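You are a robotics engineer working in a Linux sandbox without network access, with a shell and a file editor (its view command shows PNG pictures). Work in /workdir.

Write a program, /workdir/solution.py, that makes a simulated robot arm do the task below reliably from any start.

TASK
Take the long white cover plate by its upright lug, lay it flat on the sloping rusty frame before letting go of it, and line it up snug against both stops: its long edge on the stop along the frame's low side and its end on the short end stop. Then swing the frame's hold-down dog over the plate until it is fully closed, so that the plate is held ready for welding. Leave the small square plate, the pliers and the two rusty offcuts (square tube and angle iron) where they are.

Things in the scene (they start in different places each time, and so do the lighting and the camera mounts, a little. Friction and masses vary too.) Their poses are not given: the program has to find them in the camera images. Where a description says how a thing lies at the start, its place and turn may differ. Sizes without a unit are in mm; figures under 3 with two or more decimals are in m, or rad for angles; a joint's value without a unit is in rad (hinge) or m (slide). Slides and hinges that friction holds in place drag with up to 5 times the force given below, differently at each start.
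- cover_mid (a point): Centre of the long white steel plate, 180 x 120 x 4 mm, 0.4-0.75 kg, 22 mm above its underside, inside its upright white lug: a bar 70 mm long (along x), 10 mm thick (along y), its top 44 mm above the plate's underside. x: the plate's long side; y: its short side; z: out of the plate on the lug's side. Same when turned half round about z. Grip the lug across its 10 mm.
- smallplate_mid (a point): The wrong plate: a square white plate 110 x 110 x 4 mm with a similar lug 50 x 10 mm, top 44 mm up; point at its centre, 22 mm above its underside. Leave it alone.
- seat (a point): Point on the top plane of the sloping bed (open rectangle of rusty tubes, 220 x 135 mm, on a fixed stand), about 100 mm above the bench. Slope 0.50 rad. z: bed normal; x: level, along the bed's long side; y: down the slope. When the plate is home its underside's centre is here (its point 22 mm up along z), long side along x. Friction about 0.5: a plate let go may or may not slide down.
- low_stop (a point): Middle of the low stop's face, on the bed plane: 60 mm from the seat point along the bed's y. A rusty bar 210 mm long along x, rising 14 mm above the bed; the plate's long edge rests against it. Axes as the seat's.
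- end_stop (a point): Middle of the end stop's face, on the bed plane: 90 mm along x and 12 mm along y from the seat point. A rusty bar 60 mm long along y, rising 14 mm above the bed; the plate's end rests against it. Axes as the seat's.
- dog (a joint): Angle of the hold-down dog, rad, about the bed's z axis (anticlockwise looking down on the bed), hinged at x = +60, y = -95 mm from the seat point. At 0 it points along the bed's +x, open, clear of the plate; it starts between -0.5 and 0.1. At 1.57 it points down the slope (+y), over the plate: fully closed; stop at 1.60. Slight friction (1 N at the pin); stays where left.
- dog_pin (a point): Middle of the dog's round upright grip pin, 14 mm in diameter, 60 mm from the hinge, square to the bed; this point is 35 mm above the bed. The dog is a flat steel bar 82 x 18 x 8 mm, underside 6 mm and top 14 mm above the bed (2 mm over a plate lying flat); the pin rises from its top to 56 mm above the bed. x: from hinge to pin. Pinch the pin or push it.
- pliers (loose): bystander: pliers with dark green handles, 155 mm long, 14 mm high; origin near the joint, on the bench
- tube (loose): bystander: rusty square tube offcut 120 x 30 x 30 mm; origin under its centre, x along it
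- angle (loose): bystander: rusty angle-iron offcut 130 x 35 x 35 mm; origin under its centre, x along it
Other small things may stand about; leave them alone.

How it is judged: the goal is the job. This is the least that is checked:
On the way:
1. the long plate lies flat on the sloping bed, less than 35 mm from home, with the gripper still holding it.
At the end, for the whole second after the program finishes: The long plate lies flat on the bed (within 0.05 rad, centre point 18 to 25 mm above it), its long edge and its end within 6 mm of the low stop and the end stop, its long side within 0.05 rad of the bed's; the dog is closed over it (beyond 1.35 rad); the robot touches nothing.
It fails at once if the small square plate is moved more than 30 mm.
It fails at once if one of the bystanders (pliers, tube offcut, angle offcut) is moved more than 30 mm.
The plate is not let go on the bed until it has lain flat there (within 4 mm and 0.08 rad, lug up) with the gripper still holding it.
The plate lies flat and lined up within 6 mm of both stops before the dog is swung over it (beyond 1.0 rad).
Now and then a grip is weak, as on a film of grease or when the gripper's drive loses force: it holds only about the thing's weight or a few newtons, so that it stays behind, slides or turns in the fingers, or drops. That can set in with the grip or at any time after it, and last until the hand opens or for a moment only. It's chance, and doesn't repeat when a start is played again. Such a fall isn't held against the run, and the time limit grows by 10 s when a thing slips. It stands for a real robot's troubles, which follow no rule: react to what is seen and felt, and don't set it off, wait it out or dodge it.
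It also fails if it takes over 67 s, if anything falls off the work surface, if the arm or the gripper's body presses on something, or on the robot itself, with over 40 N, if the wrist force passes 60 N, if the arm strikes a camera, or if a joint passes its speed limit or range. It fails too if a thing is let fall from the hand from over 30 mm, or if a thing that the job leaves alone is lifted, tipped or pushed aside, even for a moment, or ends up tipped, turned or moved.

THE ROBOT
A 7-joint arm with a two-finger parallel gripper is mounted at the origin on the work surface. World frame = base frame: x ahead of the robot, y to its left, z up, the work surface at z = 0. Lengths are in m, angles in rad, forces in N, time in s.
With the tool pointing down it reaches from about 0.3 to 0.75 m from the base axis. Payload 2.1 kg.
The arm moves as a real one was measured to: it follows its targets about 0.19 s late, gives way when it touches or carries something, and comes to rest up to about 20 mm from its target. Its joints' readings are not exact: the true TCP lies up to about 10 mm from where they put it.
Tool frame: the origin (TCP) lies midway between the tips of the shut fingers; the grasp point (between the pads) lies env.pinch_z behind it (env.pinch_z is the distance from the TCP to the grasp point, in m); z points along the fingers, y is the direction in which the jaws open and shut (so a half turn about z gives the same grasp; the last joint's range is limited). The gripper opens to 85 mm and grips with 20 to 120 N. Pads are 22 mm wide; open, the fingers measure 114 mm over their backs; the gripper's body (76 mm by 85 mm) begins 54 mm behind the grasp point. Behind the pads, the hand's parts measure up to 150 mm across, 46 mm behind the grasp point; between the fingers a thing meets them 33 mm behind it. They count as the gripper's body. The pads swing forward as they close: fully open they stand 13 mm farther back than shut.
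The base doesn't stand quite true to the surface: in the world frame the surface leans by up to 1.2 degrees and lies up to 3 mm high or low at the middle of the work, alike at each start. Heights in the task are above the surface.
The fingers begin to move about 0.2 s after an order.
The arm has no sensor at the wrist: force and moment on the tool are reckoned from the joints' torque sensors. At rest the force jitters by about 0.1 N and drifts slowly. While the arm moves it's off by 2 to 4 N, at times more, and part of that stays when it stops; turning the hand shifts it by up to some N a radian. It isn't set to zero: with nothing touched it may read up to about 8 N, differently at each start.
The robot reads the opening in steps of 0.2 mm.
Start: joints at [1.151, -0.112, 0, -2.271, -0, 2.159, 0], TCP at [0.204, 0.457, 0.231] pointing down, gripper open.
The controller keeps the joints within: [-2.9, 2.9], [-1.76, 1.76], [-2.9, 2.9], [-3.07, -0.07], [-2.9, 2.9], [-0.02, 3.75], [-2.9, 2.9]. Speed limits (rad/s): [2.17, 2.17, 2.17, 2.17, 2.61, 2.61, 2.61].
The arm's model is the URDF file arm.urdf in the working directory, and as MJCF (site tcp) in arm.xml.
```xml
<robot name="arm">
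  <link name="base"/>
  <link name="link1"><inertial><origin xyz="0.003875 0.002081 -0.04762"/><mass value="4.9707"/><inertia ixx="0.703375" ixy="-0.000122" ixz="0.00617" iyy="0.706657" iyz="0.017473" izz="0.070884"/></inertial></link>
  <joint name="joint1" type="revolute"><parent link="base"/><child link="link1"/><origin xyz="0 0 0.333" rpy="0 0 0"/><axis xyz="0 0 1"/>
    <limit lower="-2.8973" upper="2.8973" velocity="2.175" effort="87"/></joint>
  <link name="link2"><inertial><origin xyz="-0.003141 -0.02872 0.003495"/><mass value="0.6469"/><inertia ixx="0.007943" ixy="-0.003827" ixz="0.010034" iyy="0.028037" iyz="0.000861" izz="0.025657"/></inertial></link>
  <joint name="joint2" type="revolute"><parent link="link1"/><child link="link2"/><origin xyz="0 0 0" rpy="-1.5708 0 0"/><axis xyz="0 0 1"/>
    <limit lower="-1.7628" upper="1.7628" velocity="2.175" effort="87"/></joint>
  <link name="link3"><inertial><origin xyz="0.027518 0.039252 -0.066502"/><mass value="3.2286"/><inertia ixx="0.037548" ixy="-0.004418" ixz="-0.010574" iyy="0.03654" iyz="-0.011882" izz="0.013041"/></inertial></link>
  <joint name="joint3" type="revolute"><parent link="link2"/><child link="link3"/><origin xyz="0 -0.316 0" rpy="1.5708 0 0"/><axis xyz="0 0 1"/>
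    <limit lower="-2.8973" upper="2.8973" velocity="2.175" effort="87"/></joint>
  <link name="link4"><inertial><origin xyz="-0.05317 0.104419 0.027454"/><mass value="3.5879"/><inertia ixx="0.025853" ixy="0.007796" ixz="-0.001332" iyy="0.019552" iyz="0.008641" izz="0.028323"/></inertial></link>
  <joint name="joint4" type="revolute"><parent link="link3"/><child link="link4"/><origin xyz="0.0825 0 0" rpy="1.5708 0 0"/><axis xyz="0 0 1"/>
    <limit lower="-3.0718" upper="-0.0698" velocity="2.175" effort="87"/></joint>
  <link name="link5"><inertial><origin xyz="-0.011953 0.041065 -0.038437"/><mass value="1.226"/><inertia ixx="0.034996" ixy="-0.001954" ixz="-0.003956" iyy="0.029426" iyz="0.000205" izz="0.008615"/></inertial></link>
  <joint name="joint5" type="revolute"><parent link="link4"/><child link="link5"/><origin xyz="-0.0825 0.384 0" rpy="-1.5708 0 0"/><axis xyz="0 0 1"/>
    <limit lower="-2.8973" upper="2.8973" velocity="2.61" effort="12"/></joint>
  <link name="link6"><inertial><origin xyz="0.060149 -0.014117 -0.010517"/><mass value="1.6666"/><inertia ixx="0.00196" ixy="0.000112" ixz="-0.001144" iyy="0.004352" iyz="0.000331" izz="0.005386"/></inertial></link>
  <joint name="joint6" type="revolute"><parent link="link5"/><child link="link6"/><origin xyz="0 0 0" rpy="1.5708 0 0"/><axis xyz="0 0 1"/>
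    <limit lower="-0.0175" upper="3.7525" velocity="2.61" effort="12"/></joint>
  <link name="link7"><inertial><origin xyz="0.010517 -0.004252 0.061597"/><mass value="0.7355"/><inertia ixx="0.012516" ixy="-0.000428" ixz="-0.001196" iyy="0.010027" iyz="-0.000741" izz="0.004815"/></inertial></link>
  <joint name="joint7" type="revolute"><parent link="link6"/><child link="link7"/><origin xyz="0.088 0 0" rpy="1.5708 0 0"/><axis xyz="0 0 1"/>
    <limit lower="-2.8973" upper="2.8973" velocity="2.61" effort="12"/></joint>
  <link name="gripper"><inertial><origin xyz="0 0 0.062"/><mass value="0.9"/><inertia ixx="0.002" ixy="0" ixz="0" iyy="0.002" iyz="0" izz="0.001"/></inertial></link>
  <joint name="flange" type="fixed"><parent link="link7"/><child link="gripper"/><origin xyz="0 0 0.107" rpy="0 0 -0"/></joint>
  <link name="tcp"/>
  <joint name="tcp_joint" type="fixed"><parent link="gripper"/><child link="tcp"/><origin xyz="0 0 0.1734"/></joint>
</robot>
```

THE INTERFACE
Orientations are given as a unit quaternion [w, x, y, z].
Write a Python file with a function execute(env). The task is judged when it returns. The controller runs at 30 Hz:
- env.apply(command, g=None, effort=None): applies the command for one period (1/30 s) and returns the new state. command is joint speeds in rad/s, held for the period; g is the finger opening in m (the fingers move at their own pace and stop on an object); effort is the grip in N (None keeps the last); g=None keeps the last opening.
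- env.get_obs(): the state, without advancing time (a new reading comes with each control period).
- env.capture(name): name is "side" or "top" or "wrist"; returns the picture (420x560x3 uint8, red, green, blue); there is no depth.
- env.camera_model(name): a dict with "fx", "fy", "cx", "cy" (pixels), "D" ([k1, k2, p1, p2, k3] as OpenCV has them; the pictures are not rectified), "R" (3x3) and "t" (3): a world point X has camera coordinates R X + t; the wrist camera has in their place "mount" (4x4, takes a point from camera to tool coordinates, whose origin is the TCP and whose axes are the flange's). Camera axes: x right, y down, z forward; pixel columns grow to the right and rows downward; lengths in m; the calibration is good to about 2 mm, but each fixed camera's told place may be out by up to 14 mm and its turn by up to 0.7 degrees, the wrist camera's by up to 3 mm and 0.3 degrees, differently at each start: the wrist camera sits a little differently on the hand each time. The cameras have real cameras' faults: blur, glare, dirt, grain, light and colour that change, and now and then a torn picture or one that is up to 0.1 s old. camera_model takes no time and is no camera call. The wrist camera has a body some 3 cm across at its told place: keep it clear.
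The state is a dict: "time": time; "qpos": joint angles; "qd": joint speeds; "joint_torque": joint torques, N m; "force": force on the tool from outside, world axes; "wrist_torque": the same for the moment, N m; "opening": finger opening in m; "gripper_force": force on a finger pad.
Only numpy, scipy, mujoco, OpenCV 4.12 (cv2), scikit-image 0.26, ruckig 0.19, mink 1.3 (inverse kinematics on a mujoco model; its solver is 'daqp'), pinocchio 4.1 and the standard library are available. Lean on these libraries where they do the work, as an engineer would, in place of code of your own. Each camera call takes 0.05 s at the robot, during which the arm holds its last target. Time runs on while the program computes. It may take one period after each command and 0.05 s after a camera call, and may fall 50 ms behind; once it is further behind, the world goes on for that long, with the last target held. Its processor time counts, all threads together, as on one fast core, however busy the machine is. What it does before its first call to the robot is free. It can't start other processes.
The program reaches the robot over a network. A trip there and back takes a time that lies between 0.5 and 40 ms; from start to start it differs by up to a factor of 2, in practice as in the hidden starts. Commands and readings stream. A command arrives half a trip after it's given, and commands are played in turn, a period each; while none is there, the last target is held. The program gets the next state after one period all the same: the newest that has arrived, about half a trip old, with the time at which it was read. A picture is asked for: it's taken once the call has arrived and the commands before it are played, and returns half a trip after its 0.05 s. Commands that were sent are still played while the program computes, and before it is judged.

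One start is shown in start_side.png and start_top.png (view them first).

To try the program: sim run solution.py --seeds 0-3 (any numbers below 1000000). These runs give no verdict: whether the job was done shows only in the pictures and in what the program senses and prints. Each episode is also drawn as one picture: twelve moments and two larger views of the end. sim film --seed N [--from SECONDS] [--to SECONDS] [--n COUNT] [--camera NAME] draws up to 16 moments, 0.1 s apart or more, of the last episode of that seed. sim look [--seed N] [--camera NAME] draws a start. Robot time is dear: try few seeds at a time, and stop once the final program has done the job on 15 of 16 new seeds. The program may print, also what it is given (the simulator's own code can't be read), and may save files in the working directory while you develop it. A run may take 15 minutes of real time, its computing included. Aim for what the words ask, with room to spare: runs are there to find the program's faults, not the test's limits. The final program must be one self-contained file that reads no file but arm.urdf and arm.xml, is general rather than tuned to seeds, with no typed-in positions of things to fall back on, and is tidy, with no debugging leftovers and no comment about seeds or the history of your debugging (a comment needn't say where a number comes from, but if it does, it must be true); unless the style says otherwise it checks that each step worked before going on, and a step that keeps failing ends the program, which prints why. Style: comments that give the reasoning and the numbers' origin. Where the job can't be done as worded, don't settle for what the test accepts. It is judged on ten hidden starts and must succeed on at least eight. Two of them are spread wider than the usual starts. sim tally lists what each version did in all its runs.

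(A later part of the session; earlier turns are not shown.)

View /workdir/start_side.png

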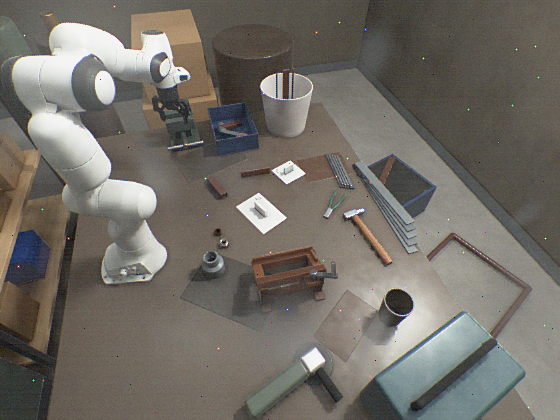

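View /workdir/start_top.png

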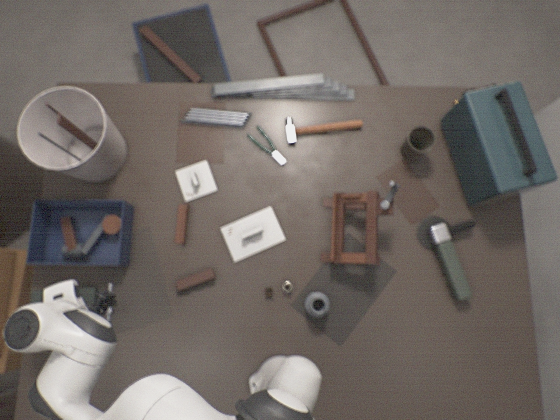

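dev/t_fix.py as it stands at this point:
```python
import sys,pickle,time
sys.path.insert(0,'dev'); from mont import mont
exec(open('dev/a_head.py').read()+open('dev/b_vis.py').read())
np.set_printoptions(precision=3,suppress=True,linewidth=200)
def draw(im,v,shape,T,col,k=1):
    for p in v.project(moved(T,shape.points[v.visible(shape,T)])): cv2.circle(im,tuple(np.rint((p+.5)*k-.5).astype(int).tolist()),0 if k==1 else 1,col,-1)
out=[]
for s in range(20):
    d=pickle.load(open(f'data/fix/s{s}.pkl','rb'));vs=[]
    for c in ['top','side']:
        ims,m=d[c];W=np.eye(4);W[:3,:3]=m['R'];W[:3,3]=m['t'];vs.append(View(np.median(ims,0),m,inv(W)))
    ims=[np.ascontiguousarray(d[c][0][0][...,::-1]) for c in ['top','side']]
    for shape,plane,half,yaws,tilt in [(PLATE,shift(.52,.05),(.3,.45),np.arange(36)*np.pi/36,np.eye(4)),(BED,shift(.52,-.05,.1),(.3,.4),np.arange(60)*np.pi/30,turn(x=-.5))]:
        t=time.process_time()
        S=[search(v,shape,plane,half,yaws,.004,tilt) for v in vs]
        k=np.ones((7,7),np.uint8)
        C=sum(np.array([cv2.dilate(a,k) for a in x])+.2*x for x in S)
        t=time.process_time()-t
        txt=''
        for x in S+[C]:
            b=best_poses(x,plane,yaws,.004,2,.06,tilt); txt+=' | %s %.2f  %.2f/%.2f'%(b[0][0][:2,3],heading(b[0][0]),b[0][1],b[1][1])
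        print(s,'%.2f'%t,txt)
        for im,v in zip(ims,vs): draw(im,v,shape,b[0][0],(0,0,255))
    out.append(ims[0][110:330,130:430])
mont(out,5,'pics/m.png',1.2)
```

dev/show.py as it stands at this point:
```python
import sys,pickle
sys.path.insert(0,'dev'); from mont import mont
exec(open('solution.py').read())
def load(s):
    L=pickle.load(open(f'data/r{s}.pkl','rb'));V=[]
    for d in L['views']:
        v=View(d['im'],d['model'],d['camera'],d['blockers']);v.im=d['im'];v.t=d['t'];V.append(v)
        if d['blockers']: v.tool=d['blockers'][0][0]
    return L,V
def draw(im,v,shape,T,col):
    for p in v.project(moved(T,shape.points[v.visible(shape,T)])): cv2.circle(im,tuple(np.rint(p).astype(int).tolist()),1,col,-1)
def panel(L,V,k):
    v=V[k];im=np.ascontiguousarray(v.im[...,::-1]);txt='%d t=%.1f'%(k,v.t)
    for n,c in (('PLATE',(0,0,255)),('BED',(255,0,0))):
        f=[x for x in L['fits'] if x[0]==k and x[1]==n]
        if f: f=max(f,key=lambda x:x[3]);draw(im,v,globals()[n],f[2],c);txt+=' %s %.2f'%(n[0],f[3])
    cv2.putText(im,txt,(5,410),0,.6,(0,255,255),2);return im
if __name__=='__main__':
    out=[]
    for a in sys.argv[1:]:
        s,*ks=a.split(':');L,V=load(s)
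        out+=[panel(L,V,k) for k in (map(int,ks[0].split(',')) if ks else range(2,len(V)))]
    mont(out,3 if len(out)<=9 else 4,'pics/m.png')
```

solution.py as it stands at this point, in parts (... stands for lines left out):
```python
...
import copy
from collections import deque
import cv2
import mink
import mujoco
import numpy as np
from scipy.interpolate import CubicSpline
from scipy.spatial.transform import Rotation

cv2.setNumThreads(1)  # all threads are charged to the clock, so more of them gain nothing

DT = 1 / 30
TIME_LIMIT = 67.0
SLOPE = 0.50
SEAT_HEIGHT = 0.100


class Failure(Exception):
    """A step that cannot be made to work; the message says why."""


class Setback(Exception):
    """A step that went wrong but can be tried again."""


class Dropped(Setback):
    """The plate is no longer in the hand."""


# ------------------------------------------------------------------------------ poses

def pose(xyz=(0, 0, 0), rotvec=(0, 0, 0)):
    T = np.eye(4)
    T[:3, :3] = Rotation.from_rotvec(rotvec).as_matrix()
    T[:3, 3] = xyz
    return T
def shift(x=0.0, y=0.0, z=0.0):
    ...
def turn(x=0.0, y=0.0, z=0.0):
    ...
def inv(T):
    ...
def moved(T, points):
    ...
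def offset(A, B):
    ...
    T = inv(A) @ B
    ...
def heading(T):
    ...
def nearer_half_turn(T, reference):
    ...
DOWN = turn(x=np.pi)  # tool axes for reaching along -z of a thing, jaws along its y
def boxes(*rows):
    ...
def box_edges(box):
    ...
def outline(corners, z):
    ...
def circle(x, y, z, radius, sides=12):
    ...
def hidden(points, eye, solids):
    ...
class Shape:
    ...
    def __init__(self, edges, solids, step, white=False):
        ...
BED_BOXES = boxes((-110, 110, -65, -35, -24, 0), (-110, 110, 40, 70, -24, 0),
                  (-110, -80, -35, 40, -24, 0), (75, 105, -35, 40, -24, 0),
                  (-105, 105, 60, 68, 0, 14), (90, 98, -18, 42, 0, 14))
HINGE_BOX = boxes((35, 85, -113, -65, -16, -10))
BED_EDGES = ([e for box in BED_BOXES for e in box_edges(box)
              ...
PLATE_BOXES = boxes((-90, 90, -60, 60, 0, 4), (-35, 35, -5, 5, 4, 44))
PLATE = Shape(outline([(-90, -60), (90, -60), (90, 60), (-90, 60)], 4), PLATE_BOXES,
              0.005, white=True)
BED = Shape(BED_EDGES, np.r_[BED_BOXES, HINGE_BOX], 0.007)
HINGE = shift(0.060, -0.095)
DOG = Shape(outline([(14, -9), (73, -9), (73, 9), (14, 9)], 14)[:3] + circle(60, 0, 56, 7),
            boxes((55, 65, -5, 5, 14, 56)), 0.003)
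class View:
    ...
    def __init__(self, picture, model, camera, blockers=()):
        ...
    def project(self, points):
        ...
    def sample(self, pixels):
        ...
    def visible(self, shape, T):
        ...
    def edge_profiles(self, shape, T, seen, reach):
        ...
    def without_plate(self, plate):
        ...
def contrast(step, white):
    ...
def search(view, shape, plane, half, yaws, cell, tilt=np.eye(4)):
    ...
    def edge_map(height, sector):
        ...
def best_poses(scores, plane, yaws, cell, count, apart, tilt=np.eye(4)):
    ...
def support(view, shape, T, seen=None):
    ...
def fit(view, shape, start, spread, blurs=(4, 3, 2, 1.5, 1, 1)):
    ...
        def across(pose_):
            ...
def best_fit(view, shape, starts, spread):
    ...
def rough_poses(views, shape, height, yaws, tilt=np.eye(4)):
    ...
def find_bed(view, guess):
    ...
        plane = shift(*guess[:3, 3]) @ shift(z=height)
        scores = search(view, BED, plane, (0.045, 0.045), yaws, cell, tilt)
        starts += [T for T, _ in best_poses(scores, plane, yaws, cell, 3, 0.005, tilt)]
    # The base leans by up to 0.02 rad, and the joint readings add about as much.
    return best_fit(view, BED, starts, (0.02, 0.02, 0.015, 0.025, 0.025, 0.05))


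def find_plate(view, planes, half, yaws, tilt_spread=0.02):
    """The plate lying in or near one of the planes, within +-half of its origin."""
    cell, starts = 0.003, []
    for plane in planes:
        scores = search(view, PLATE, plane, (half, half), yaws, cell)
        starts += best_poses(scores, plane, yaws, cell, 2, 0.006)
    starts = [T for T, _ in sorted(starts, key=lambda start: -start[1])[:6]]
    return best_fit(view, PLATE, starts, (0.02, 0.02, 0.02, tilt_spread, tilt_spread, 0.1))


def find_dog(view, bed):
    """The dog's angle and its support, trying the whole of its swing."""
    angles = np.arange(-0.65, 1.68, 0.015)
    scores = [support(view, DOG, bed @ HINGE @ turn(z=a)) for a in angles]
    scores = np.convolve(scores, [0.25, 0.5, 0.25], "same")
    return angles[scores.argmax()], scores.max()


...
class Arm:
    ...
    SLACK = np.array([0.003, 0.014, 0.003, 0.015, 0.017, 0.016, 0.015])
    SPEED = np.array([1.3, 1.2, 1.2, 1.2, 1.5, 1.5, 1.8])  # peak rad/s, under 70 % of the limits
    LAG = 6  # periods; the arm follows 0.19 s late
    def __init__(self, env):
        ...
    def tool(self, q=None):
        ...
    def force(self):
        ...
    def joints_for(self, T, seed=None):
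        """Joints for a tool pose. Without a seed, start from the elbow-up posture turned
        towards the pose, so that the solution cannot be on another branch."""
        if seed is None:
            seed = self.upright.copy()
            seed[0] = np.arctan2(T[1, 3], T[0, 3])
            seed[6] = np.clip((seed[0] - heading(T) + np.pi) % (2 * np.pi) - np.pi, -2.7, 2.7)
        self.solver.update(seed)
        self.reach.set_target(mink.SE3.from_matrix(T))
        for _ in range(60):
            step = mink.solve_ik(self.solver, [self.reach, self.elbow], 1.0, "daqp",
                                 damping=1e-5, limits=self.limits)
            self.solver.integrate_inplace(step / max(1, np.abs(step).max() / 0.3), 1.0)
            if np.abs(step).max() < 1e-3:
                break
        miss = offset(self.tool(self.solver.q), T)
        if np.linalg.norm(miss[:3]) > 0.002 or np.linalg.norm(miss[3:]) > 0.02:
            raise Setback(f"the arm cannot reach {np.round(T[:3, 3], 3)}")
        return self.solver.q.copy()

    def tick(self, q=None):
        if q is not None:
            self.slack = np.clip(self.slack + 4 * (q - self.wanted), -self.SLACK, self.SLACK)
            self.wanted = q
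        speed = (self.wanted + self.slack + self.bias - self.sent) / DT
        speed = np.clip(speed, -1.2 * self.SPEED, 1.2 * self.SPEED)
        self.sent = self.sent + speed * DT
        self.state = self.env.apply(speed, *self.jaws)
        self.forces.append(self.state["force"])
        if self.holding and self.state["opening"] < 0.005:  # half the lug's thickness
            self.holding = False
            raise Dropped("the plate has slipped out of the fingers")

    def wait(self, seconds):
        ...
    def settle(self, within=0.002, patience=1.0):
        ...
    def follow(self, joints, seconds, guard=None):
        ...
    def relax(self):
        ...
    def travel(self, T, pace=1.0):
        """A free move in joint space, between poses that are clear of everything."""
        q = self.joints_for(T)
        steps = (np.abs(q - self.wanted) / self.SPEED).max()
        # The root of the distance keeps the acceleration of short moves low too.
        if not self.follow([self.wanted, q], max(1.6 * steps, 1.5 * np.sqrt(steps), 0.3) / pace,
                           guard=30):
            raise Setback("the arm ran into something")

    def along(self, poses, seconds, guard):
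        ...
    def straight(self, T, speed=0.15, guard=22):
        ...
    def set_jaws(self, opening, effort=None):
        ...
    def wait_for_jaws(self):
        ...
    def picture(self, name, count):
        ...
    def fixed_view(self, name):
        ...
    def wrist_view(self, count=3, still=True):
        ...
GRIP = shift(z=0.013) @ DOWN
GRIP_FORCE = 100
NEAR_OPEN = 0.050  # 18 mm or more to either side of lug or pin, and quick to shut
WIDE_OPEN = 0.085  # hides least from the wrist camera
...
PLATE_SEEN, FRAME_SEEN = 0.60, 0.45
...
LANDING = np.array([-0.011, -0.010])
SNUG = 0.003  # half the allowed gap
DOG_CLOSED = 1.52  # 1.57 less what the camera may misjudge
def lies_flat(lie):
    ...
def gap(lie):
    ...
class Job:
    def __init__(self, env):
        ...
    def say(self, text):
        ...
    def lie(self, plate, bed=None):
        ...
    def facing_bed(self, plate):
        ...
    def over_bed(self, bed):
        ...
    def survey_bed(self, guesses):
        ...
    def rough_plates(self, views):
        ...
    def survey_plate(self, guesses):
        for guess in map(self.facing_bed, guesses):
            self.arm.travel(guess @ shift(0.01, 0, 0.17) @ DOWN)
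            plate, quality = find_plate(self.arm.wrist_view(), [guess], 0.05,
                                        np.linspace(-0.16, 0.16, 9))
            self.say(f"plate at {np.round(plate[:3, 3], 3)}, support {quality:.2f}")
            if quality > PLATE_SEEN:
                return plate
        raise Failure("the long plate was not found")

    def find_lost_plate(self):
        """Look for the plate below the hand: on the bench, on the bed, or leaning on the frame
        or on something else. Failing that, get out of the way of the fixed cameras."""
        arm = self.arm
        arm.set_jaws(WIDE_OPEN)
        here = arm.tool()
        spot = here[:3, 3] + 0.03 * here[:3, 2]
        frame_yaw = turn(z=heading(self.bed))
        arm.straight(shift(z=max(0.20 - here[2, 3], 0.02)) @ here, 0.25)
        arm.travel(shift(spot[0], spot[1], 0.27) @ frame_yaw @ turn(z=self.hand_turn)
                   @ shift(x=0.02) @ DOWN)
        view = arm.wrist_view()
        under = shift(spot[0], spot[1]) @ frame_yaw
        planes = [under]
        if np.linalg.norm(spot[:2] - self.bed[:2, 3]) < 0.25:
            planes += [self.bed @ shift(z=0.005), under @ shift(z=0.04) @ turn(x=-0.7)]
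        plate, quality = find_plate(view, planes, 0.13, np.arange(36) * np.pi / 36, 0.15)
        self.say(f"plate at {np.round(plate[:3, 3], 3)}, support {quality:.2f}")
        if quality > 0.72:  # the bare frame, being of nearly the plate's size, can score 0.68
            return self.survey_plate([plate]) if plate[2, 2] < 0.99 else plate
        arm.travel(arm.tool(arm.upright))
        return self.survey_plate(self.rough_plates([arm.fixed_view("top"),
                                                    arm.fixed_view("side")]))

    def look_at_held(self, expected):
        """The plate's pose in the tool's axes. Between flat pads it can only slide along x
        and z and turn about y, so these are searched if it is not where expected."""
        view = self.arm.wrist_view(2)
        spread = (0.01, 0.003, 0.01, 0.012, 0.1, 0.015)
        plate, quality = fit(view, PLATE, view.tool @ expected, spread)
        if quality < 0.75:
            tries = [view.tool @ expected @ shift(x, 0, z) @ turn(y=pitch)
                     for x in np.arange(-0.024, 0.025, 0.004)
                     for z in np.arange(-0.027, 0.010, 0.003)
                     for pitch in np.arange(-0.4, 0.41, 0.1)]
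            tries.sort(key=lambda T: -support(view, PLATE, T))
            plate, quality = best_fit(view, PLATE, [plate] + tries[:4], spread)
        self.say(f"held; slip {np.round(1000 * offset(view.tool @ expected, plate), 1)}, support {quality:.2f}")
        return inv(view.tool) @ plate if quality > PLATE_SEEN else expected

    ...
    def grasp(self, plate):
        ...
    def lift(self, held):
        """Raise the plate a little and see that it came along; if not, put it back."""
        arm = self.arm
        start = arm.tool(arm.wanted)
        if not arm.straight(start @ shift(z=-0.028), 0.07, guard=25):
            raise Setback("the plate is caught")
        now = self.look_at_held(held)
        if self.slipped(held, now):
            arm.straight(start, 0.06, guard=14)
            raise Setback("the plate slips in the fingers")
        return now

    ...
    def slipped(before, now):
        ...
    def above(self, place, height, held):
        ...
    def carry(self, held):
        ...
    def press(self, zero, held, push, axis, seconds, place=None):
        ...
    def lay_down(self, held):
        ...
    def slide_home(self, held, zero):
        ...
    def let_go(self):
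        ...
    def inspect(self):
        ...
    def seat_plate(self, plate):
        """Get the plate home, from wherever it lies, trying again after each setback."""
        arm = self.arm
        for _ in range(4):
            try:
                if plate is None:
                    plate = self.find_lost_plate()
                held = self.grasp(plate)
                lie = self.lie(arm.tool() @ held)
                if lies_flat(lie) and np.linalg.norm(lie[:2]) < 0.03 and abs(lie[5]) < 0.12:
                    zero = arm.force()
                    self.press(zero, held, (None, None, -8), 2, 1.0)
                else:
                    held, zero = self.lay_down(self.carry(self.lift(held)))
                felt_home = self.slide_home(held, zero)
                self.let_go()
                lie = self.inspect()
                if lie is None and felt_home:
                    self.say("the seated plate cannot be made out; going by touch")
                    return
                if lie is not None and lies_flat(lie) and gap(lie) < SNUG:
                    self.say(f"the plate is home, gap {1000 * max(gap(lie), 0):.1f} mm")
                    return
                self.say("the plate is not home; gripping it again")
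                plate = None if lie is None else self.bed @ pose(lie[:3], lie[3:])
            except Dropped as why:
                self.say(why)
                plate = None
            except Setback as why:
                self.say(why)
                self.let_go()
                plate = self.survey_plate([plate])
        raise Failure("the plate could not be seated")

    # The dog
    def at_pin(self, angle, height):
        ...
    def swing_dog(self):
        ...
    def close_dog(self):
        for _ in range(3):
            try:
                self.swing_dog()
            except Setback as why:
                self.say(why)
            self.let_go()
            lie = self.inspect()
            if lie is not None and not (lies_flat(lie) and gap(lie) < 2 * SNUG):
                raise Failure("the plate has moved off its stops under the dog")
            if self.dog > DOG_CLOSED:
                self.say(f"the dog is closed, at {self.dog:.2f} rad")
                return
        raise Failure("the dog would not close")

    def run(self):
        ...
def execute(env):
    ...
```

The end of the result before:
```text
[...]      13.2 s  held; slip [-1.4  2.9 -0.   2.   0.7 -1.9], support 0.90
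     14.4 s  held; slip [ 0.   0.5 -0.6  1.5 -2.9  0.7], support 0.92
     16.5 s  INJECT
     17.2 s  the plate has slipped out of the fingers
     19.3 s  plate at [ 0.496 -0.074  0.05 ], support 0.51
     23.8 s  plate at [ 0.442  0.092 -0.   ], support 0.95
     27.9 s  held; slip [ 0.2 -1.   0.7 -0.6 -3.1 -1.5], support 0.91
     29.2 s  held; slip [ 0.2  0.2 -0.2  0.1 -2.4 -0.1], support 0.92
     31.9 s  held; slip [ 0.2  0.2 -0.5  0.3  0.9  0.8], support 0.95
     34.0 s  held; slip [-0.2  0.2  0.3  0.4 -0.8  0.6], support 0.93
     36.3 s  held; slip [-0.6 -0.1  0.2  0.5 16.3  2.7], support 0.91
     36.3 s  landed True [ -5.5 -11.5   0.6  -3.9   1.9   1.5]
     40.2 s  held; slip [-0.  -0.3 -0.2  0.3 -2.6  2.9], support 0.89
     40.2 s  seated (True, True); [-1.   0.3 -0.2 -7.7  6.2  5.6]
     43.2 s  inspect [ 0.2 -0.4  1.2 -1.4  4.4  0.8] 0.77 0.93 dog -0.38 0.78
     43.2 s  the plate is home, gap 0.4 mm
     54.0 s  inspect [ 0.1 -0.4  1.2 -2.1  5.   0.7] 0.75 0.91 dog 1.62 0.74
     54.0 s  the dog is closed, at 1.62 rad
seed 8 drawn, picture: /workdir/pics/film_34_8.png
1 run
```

```bash
cd /workdir; python dev/show.py 6:8,9,10,11,12,2 8:8,9,10; sim film --seed 6 --from 15.5 --to 17 --n 8 --camera side
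```

View /workdir/pics/m.png

View /workdir/pics/film_33_6.png

```text
picture: /workdir/pics/part_1_6.png
```

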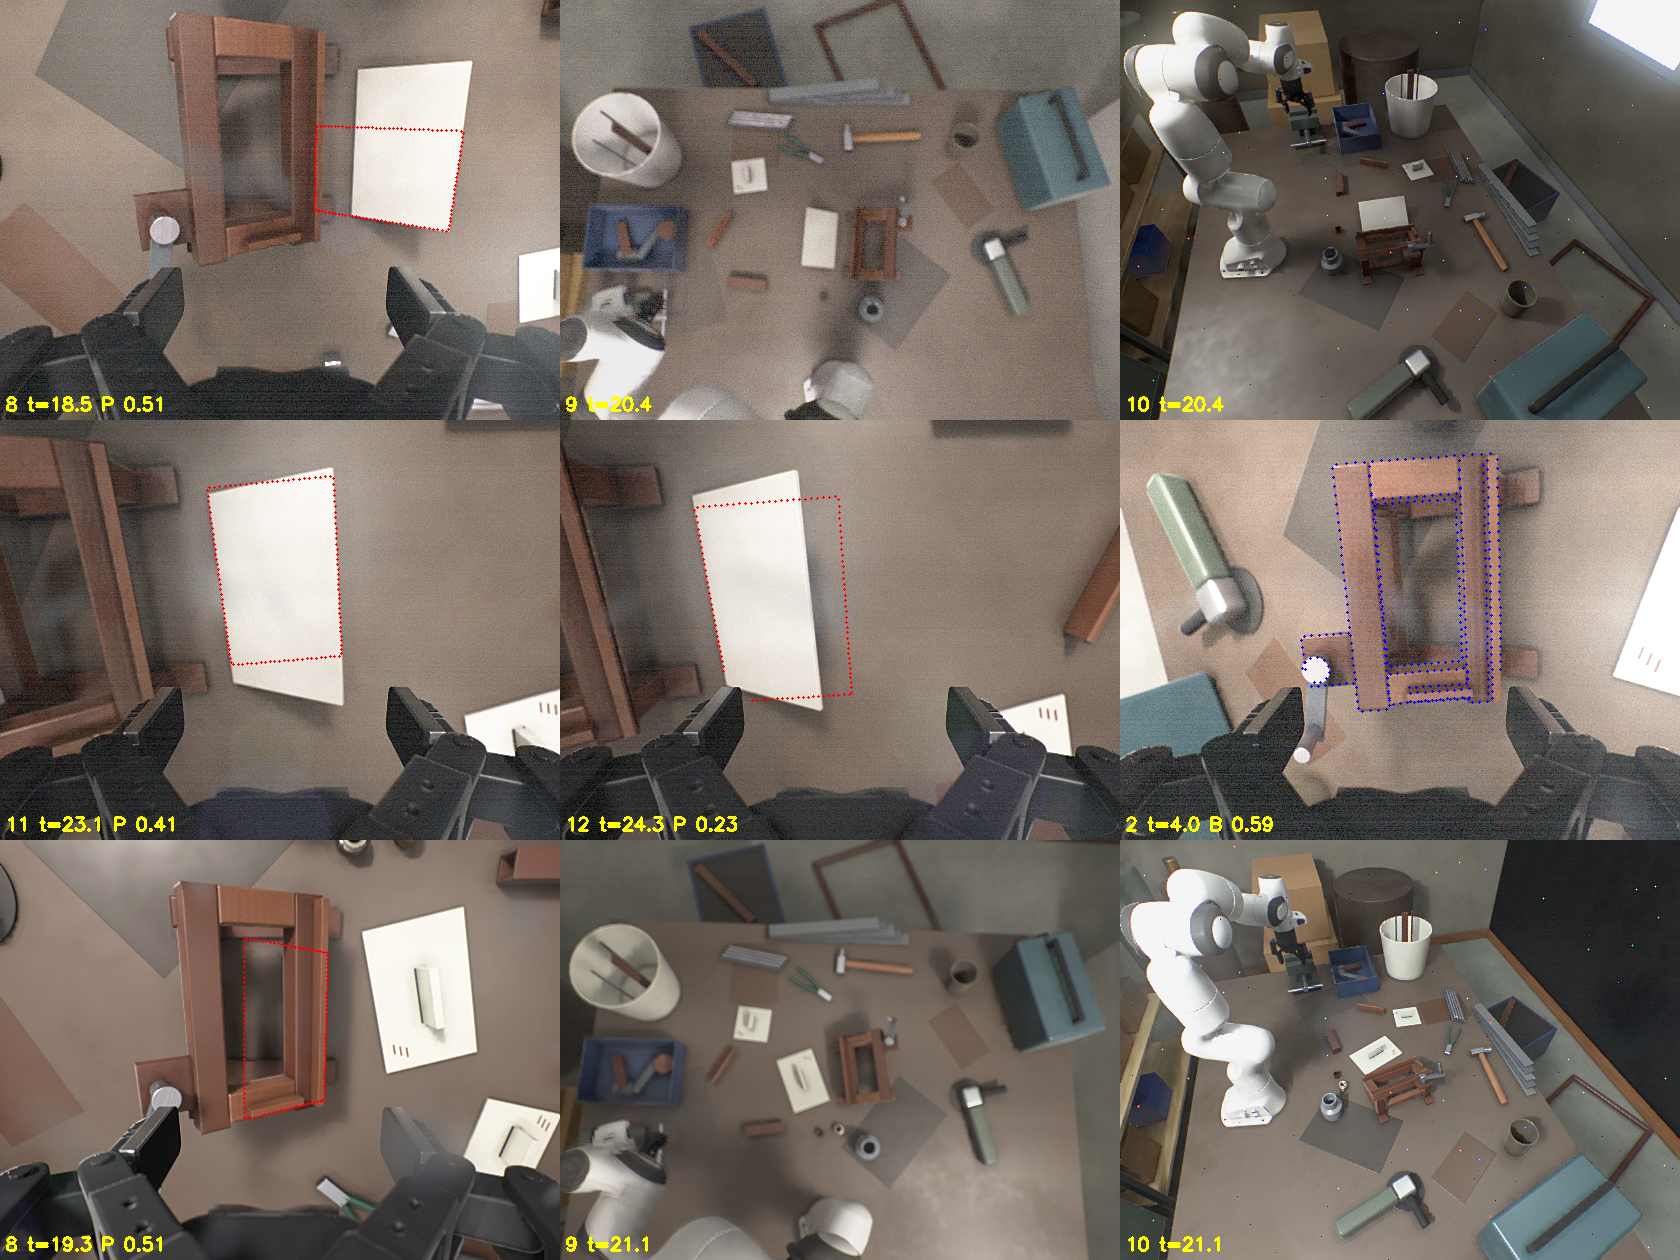

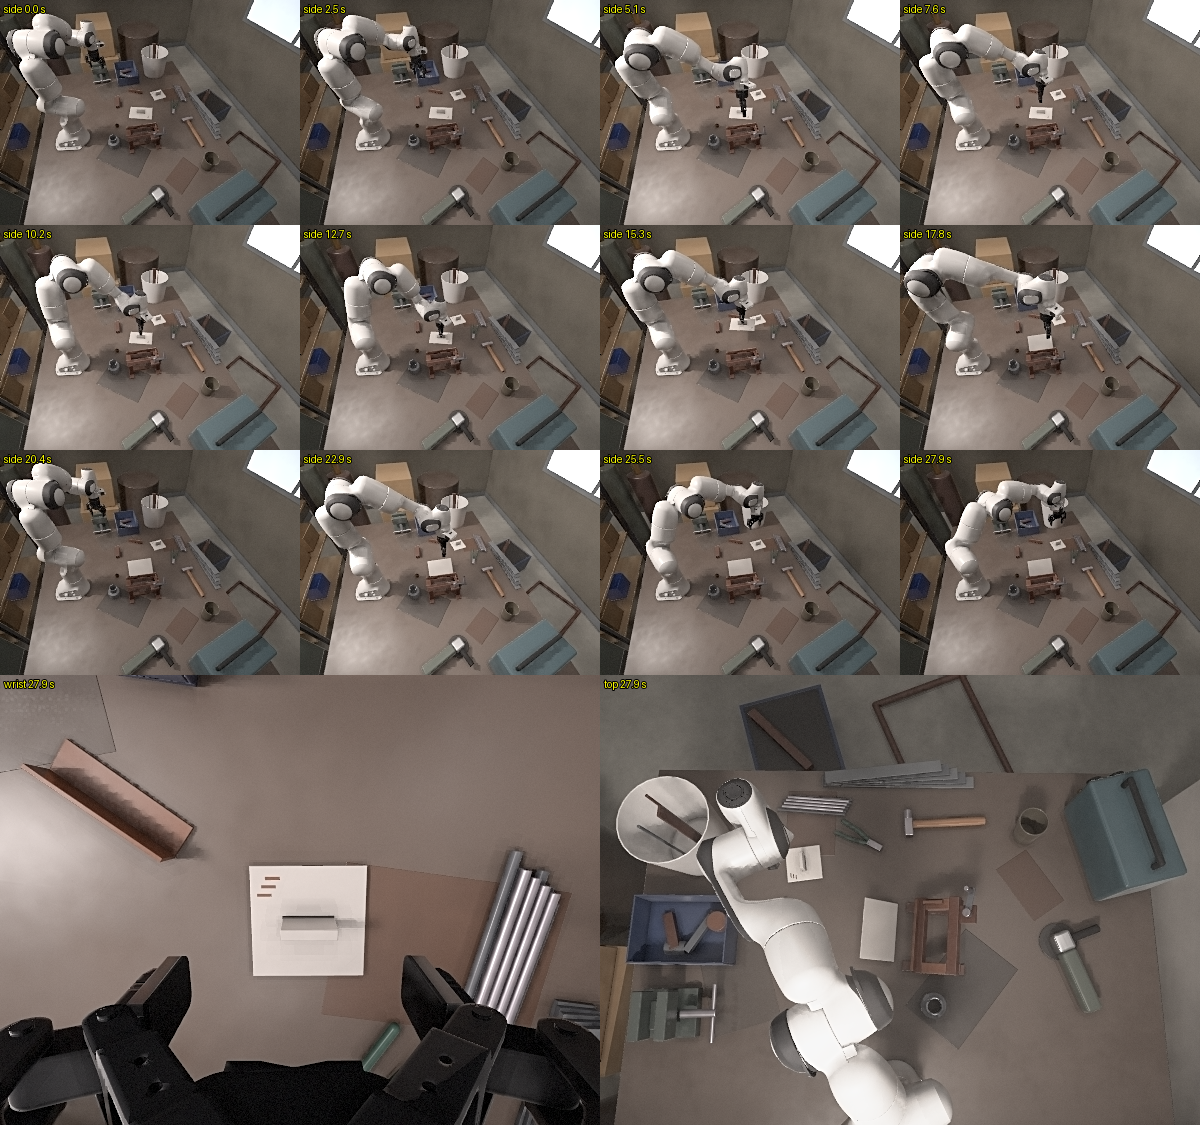

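```bash
cd /workdir; python - <<'E'
def edit(f,pairs):
    s=open(f).read()
    for a,b in pairs:
        if isinstance(a,tuple):
            i=s.index(a[0]);j=s.index(a[1],i);s=s[:i]+b+s[j:]
        else:
            assert a in s,a
            s=s.replace(a,b)
    open(f,'w').write(s)
edit('dev/a_head.py',[('''class Dropped(Setback):
    """The plate is no longer in the hand."""


''',''),("TIME_LIMIT = 67.0\n","")])
edit('dev/d_arm.py',[("raise Dropped","raise Setback")])
edit('dev/c_fit.py',[(("def find_plate","def find_dog"),'''def find_plate(view, planes, half, yaws):
    """The plate lying in one of the planes, within +-half of its origin."""
    cell, starts = 0.003, []
    for plane in planes:
        scores = search(view, PLATE, plane, (half, half), yaws, cell)
        starts += [T for T, _ in best_poses(scores, plane, yaws, cell, 2, 0.006)]
    return best_fit(view, PLATE, starts, (0.02, 0.02, 0.02, 0.02, 0.02, 0.1))


def find_tilted_plate(view):
    """The plate at any tilt: every bright four-cornered patch is tried as its outline."""
    m = view.model
    K = np.array([[m["fx"], 0, m["cx"]], [0, m["fy"], m["cy"]], [0, 0, 1]])
    corners = np.array([(-90, -60, 0), (90, -60, 0), (90, 60, 0), (-90, 60, 0)]) / 1000
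    white = cv2.GaussianBlur(view.image[..., 0], (0, 0), 1.0)
    starts = []
    for level in np.linspace(np.median(white), white.max(), 9)[1:-1]:
        patches = cv2.findContours((white > level).astype(np.uint8), cv2.RETR_EXTERNAL,
                                   cv2.CHAIN_APPROX_SIMPLE)[0]
        for patch in patches:
            hull = cv2.convexHull(patch, clockwise=True)  # anticlockwise as seen: y runs down
            if cv2.contourArea(hull) < 4000 or len(hull) < 4:  # a third of the plate at 0.45 m
                continue
            quad = cv2.approxPolyN(hull, 4).reshape(4, 2).astype(float)
            for first in (0, 1):
                _, rotvecs, places, _ = cv2.solvePnPGeneric(
                    corners, np.roll(quad, first, axis=0), K, np.asarray(m["D"], float),
                    flags=cv2.SOLVEPNP_IPPE)
                starts += [view.camera @ pose(p.ravel(), r.ravel()) @ shift(z=-0.004)
                           for r, p in zip(rotvecs, places)]
    starts = [T for T in starts if np.isfinite(T).all() and within_grasp(T)]
    if not starts:
        return np.eye(4), 0.0
    starts.sort(key=lambda T: -support(view, PLATE, T))
    return best_fit(view, PLATE, starts[:5], (0.02, 0.02, 0.02, 0.1, 0.1, 0.1))


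def within_grasp(plate):
    """Not steeper than the hand can follow, and not under the bench, which is where the small
    plate seems to lie when taken for the long one."""
    return plate[2, 2] > 0.45 and -0.018 < plate[2, 3] < 0.17


''')])
edit('dev/e_job.py',[
('''            if quality > PLATE_SEEN:
                return plate
        raise Failure("the long plate was not found")''','''            if quality > PLATE_SEEN and within_grasp(plate):
                return plate
        raise Failure("the long plate was not found lying lug up")'''),
(("    def find_lost_plate","    def look_at_held"),'''    def find_lost_plate(self):
        """Look for the plate around the hand: on the bench, on the bed, or leaning on the frame
        or on something else. Failing that, get out of the way of the fixed cameras."""
        arm = self.arm
        here = arm.tool(arm.wanted)
        spot = shift(here[0, 3], here[1, 3]) @ turn(z=heading(self.bed) + self.hand_turn)
        if here[2, 3] < 0.15:  # first rise clear of the frame
            arm.straight(shift(z=0.15 - here[2, 3]) @ here, 0.25)
        arm.travel(spot @ shift(0.02, 0, 0.29) @ DOWN)
        view = arm.wrist_view()
        found = [find_tilted_plate(view),
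                 find_plate(view, [spot, self.far_bed], 0.2, np.arange(36) * np.pi / 36)]
        plate, quality = max(found, key=lambda result: result[1] * within_grasp(result[0]))
        self.say(f"plate at {np.round(plate[:3, 3], 3)}, support {quality:.2f}")
        if quality > 0.72:  # the bare frame, being of nearly the plate's size, can score 0.68
            arm.travel(self.facing_bed(plate) @ shift(z=0.13) @ DOWN)
            return plate
        arm.travel(arm.tool(arm.upright))
        return self.survey_plate(self.rough_plates([arm.fixed_view("top"),
                                                    arm.fixed_view("side")]))

'''),
('''        return inv(view.tool) @ plate if quality > PLATE_SEEN else expected
''','''        if quality > PLATE_SEEN:
            return inv(view.tool) @ plate
        if self.arm.state["gripper_force"] < 2:  # neither seen nor felt
            self.arm.holding = False
            raise Setback("the plate is no longer in the hand")
        return expected
'''),
(("        if not arm.straight(start @ shift(z=-0.028)","        return now\n"),'''        free = arm.straight(start @ shift(z=-0.028), 0.07, guard=25)
        now = self.look_at_held(held)
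        if not free or self.slipped(held, now):
            arm.straight(start, 0.06, guard=14)
            arm.holding = False
            raise Setback("the plate slips in the fingers" if free else "the plate is caught")
'''),
(("            except Dropped as why","        raise Failure(\"the plate could not"),'''            except Setback as why:
                if arm.holding:  # letting go in the air would only make things worse
                    raise Failure(why)
                self.say(why)
                self.let_go()
                plate = None
'''),
('''                if lie is not None and lies_flat(lie) and gap(lie) < SNUG:
''','''                # Late on there is no time to better a gap that is within what is allowed.
                snug = SNUG if arm.state["time"] < 45 else 0.005
                if lie is not None and lies_flat(lie) and gap(lie) < snug:
'''),
])
E
cat dev/{a_head,b_vis,c_fit,d_arm,e_job}.py > solution.py
python - <<'E'
import sys,time;sys.argv=['x']
exec(open('dev/show.py').read().split("if __name__")[0])
np.set_printoptions(precision=3,suppress=True,linewidth=200)
for s,k in [(6,8),(6,11),(6,12),(6,13),(8,8),(5,8),(9,12),(9,2),(9,4)]:
    L,V=load(s);t=time.process_time();T,q=find_tilted_plate(V[k]);print(s,k,T[:3,3],T[:3,2],round(q,2),round(time.process_time()-t,2))
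# reach sweep
class E_:
    def get_obs(s): return dict(qpos=np.array([1.151,-.112,0,-2.271,0,2.159,0]),force=np.zeros(3))
j=Job(E_());bad=0;n=0
for x in (.32,.45,.62):
  for y in (-.36,-.2,0):
    for yaw in (-.7,0,.7):
      j.bed=shift(x,y,.1)@turn(z=yaw)@turn(x=-.52)
      for nm,T in [('over',j.over_bed(j.bed)),('seat',j.bed@GRIP),('pin0',j.at_pin(-.5,.026)),('pin0h',j.at_pin(-.5,.075)),('pin1',j.at_pin(1.7,.026))]:
        n+=1
        try: j.arm.joints_for(T)
        except Setback: print('unreach',x,y,yaw,nm)
for r in (.33,.5,.72,.76):
  for a in (0,.6):
    for yaw in (-2,0,2):
      for h in (.013,.17,.29):
        try: j.arm.joints_for(shift(r*np.cos(a),r*np.sin(a),h)@turn(z=yaw)@DOWN)
        except Setback: print('unreach',r,a,yaw,h)
E
```

```text
6 8 [0. 0. 0.] [0. 0. 1.] 0.0 0.01
6 11 [0. 0. 0.] [0. 0. 1.] 0.0 0.01
6 12 [0. 0. 0.] [0. 0. 1.] 0.0 0.0
6 13 [0. 0. 0.] [0. 0. 1.] 0.0 0.01
8 8 [0. 0. 0.] [0. 0. 1.] 0.0 0.01
5 8 [0. 0. 0.] [0. 0. 1.] 0.0 0.01
9 12 [ 0.464 -0.589  0.171] [ 0.324 -0.778  0.538] 0.0 0.01
9 2 [ 0.46  -0.571  0.156] [ 0.116 -0.72   0.685] 0.0 0.03
9 4 [0. 0. 0.] [0. 0. 1.] 0.0 0.01
unreach 0.32 -0.36 0.7 pin1
unreach 0.32 -0.2 0.7 over
unreach 0.32 0 0.7 seat
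unreach 0.62 -0.36 -0.7 over
unreach 0.62 -0.36 -0.7 pin0
unreach 0.62 -0.36 -0.7 pin0h
```

```bash
cd /workdir; python - <<'E'
s=open('dev/c_fit.py').read()
s=s.replace("cv2.convexHull(patch, clockwise=True)  # anticlockwise as seen: y runs down","cv2.convexHull(patch)")
s=s.replace('''.astype(float)
''','''.astype(float)
            if cv2.contourArea(quad.astype(np.float32), oriented=True) > 0:
                quad = quad[::-1]  # the same way round as the corners, seen from above
''')
open('dev/c_fit.py','w').write(s)
E
cat dev/{a_head,b_vis,c_fit,d_arm,e_job}.py > solution.py
python - <<'E'
import sys,time;sys.argv=['x']
exec(open('dev/show.py').read().split("if __name__")[0])
np.set_printoptions(precision=3,suppress=True,linewidth=200)
for s,k in [(6,8),(6,11),(6,12),(6,13),(8,8),(5,8),(9,12),(9,2),(9,4)]:
    L,V=load(s);t=time.process_time();T,q=find_tilted_plate(V[k]);print(s,k,T[:3,3],T[:3,2],round(q,2),round(time.process_time()-t,2))
class E_:
    def get_obs(s): return dict(qpos=np.array([1.151,-.112,0,-2.271,0,2.159,0]),force=np.zeros(3))
j=Job(E_());Q=[]
for x in (.33,.38,.48,.62):
  for y in (-.34,-.2,-.02):
    for yaw in (-.5,0,.5):
      j.bed=shift(x,y,.1)@turn(z=yaw)@turn(x=-.53)
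      for nm,T in [('over',j.over_bed(j.bed)),('near',j.bed@shift(-.01,0,.05)@DOWN),('seat',j.bed@shift(-.01,-.01)@GRIP),('pin0',j.at_pin(-.5,.026)),('pin0h',j.at_pin(-.5,.075)),('pin1',j.at_pin(1.7,.026))]:
        try: Q.append(j.arm.joints_for(T))
        except Setback: print('unreach',x,y,yaw,nm,j.arm.solver.q,offset(T,j.arm.tool(j.arm.solver.q)))
print(np.min(Q,0),np.max(Q,0))
E
python dev/show.py 4:4,5,6 1:4,6,13
```

View /workdir/pics/m.png

```text
6 8 [0.448 0.038 0.034] [-0.027 -0.544  0.838] 0.9 0.06
6 11 [0.453 0.045 0.037] [-0.028 -0.546  0.838] 0.88 0.07
6 12 [0.457 0.047 0.039] [-0.032 -0.542  0.84 ] 0.89 0.06
6 13 [0.422 0.321 0.008] [-0.345 -0.356  0.868] 0.28 0.05
8 8 [ 0.436  0.084 -0.002] [-0.007  0.033  0.999] 0.95 0.07
5 8 [ 0.44   0.074 -0.002] [-0.018  0.041  0.999] 0.96 0.07
9 12 [ 0.438 -0.248  0.105] [-0.098  0.533  0.841] 0.92 0.06
9 2 [ 0.509 -0.746  0.093] [-0.073  0.269  0.96 ] 0.46 0.05
9 4 [0.541 0.045 0.001] [-0.011  0.035  0.999] 0.93 0.07
unreach 0.33 -0.2 0.5 near [-0.075 -0.506 -0.431 -2.972 -1.245  2.609  0.09 ] [ 0.014  0.012  0.01   0.017 -0.035 -0.   ]
unreach 0.33 -0.02 0.5 near [ 0.608 -0.576 -0.302 -2.972 -0.925  2.215  0.514] [ 0.012  0.002 -0.002 -0.001 -0.036 -0.   ]
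unreach 0.33 -0.02 0.5 seat [ 0.408 -0.433 -0.244 -2.972 -1.029  2.404  0.527] [ 0.012  0.002  0.002 -0.001 -0.033 -0.   ]
unreach 0.62 -0.34 -0.5 pin0 [-0.442  1.172 -0.007 -0.487 -0.521  1.635  0.589] [-0.015  0.005  0.001  0.011  0.012 -0.003]
unreach 0.62 -0.34 -0.5 pin0h [-0.406  1.117 -0.013 -0.486 -0.515  1.583  0.588] [-0.019  0.007  0.003  0.017  0.023 -0.003]
[-0.981 -0.892 -0.037 -2.972 -1.605  1.407 -2.036] [ 0.495  1.001  0.    -0.825 -0.369  3.096  1.209]
```

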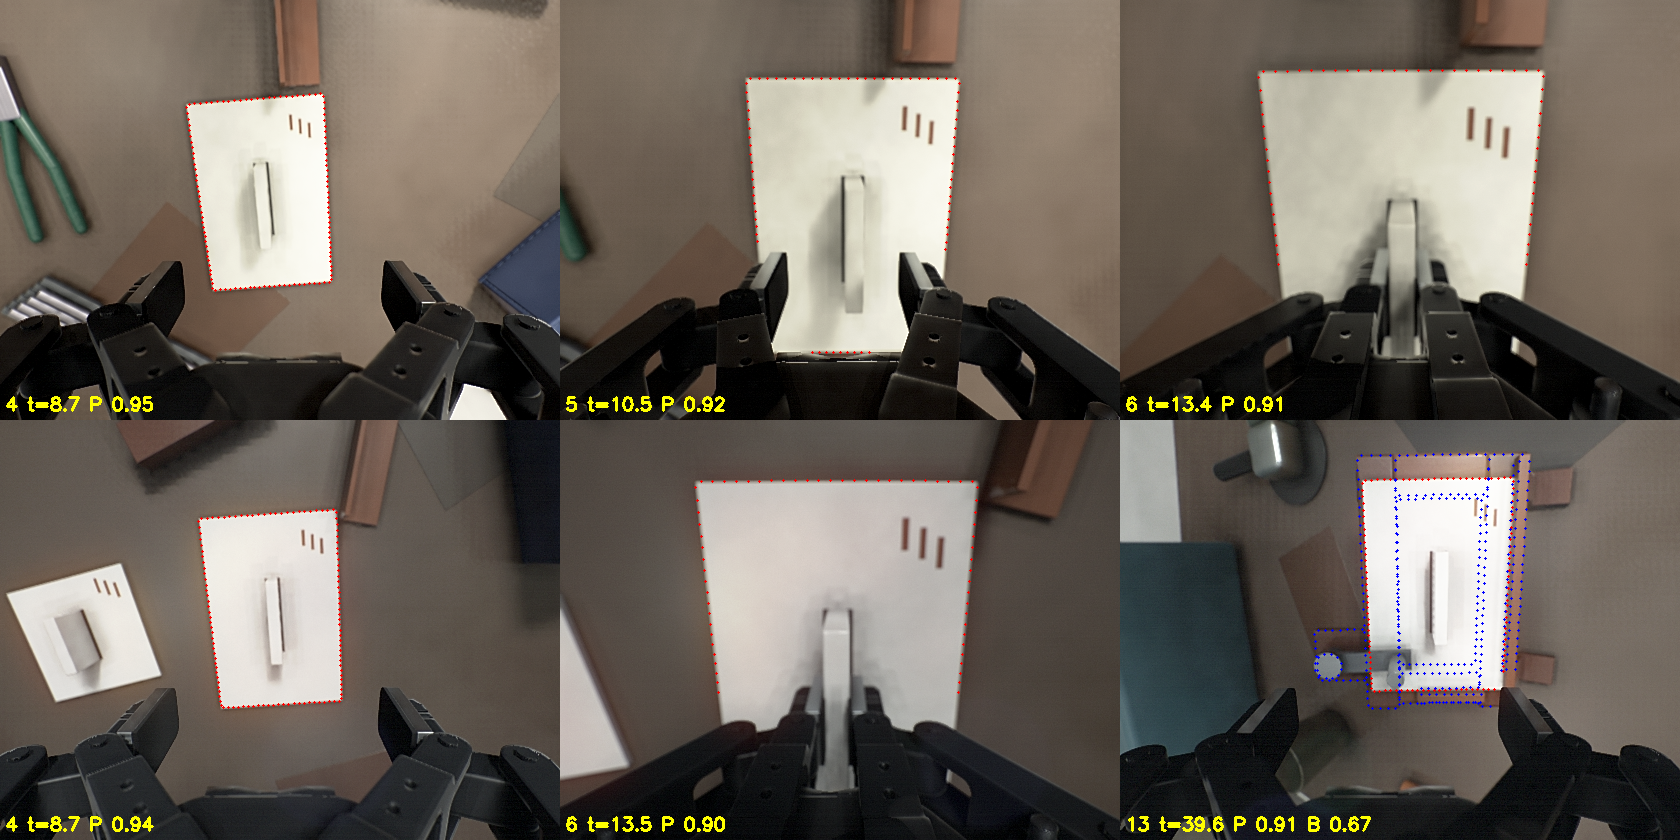

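```bash
cd /workdir; cat > dev/stat.py <<'E'
import sys
exec(open('dev/show.py').read().split("if __name__")[0])
np.set_printoptions(precision=1,suppress=True,linewidth=220,formatter={'float':'{:5.1f}'.format})
M=mujoco.MjModel.from_xml_path('arm.xml');D=mujoco.MjData(M)
def fk(q):
    D.qpos[:]=q; mujoco.mj_kinematics(M,D); T=np.eye(4); T[:3,:3]=D.site_xmat[0].reshape(3,3); T[:3,3]=D.site_xpos[0]; return T
for s in sys.argv[1:]:
    L,V=load(s);best=lambda k,n='PLATE':max([f for f in L['fits'] if f[0]==k and f[1]==n],key=lambda f:f[3])[2]
    H=inv(V[6].tool)@best(6);P=best(6)
    O=[o for o in L['obs'] if V[6].t<o['time']<V[6].t+2.6]
    d=np.array([offset(P,fk(o['qpos'])@H) for o in O])*1000;m=d[:,2]<42;k=np.argmax(np.linalg.norm(d[m,:2],axis=1))
    F=np.array([o['force'] for o in L['obs'] if o['time']<V[5].t+1.2]);F=np.array([F[i:i+4].mean(0) for i in range(len(F)-4)])
    print(s,'held',offset(DOWN,H)[:3]*1000,'shift at grip',offset(best(5),P)[[0,1,5]]*1000,'lift drift',d[m][k],'free dF',np.ptp(F,axis=0))
E
mv dev/stat.py dev/stats_.py; python dev/stats_.py 1 2 3 4 5 6 7 8 9 11
```

```text
1 held [ -2.6  -2.4 -15.0] shift at grip [ -0.8  -0.3   1.9] lift drift [  3.2  -0.3  41.6  -4.1  -0.4  -2.3] free dF [  5.8   6.2   5.2]
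2 held [ -3.6   0.1 -15.2] shift at grip [ -1.0   2.8  -1.7] lift drift [  2.1  -1.3  37.8  -9.0   4.7  -3.1] free dF [  4.4   5.6   5.8]
3 held [ -0.6  -0.4 -12.3] shift at grip [ -0.4  -0.7   0.2] lift drift [  3.4  -1.4  41.8  -1.6  -1.0  -2.1] free dF [  6.3   6.2   4.7]
4 held [  1.6  -0.4 -11.3] shift at grip [  1.5   0.1   3.7] lift drift [  3.6  -3.0  41.6  -1.4  -0.9  -2.0] free dF [  5.6   6.0   6.0]
5 held [ -0.7   0.5 -13.7] shift at grip [  1.0   0.1  -1.5] lift drift [ -6.8   3.4  28.2  13.0  18.8  -7.3] free dF [  7.1   4.6   5.7]
6 held [ -3.4   0.5 -15.0] shift at grip [ -0.7   2.5  -0.1] lift drift [  3.6  -0.8  39.8  -5.5   1.8  -5.7] free dF [  7.0   8.6   4.7]
7 held [ -1.9  -1.0 -13.3] shift at grip [ -1.7  -0.7   4.0] lift drift [  4.0   2.9  29.8   4.7  -5.4  -1.3] free dF [  4.8   8.3   5.8]
8 held [ -3.0  -1.2 -15.7] shift at grip [ -1.4   2.9  -2.0] lift drift [  0.2  -3.8  29.6 -17.6   4.1  -4.7] free dF [  4.6   9.2   4.9]
9 held [ -0.9   0.8 -14.0] shift at grip [  1.0   0.0  -0.2] lift drift [ -1.6   0.7   5.0   3.4   6.8  -0.2] free dF [  4.1   6.3   5.7]
11 held [ -2.4   0.7 -13.5] shift at grip [ -0.7   2.1   0.5] lift drift [  2.2  -1.8  40.7  -9.2   7.2  -4.9] free dF [  6.0   4.2   4.5]
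```

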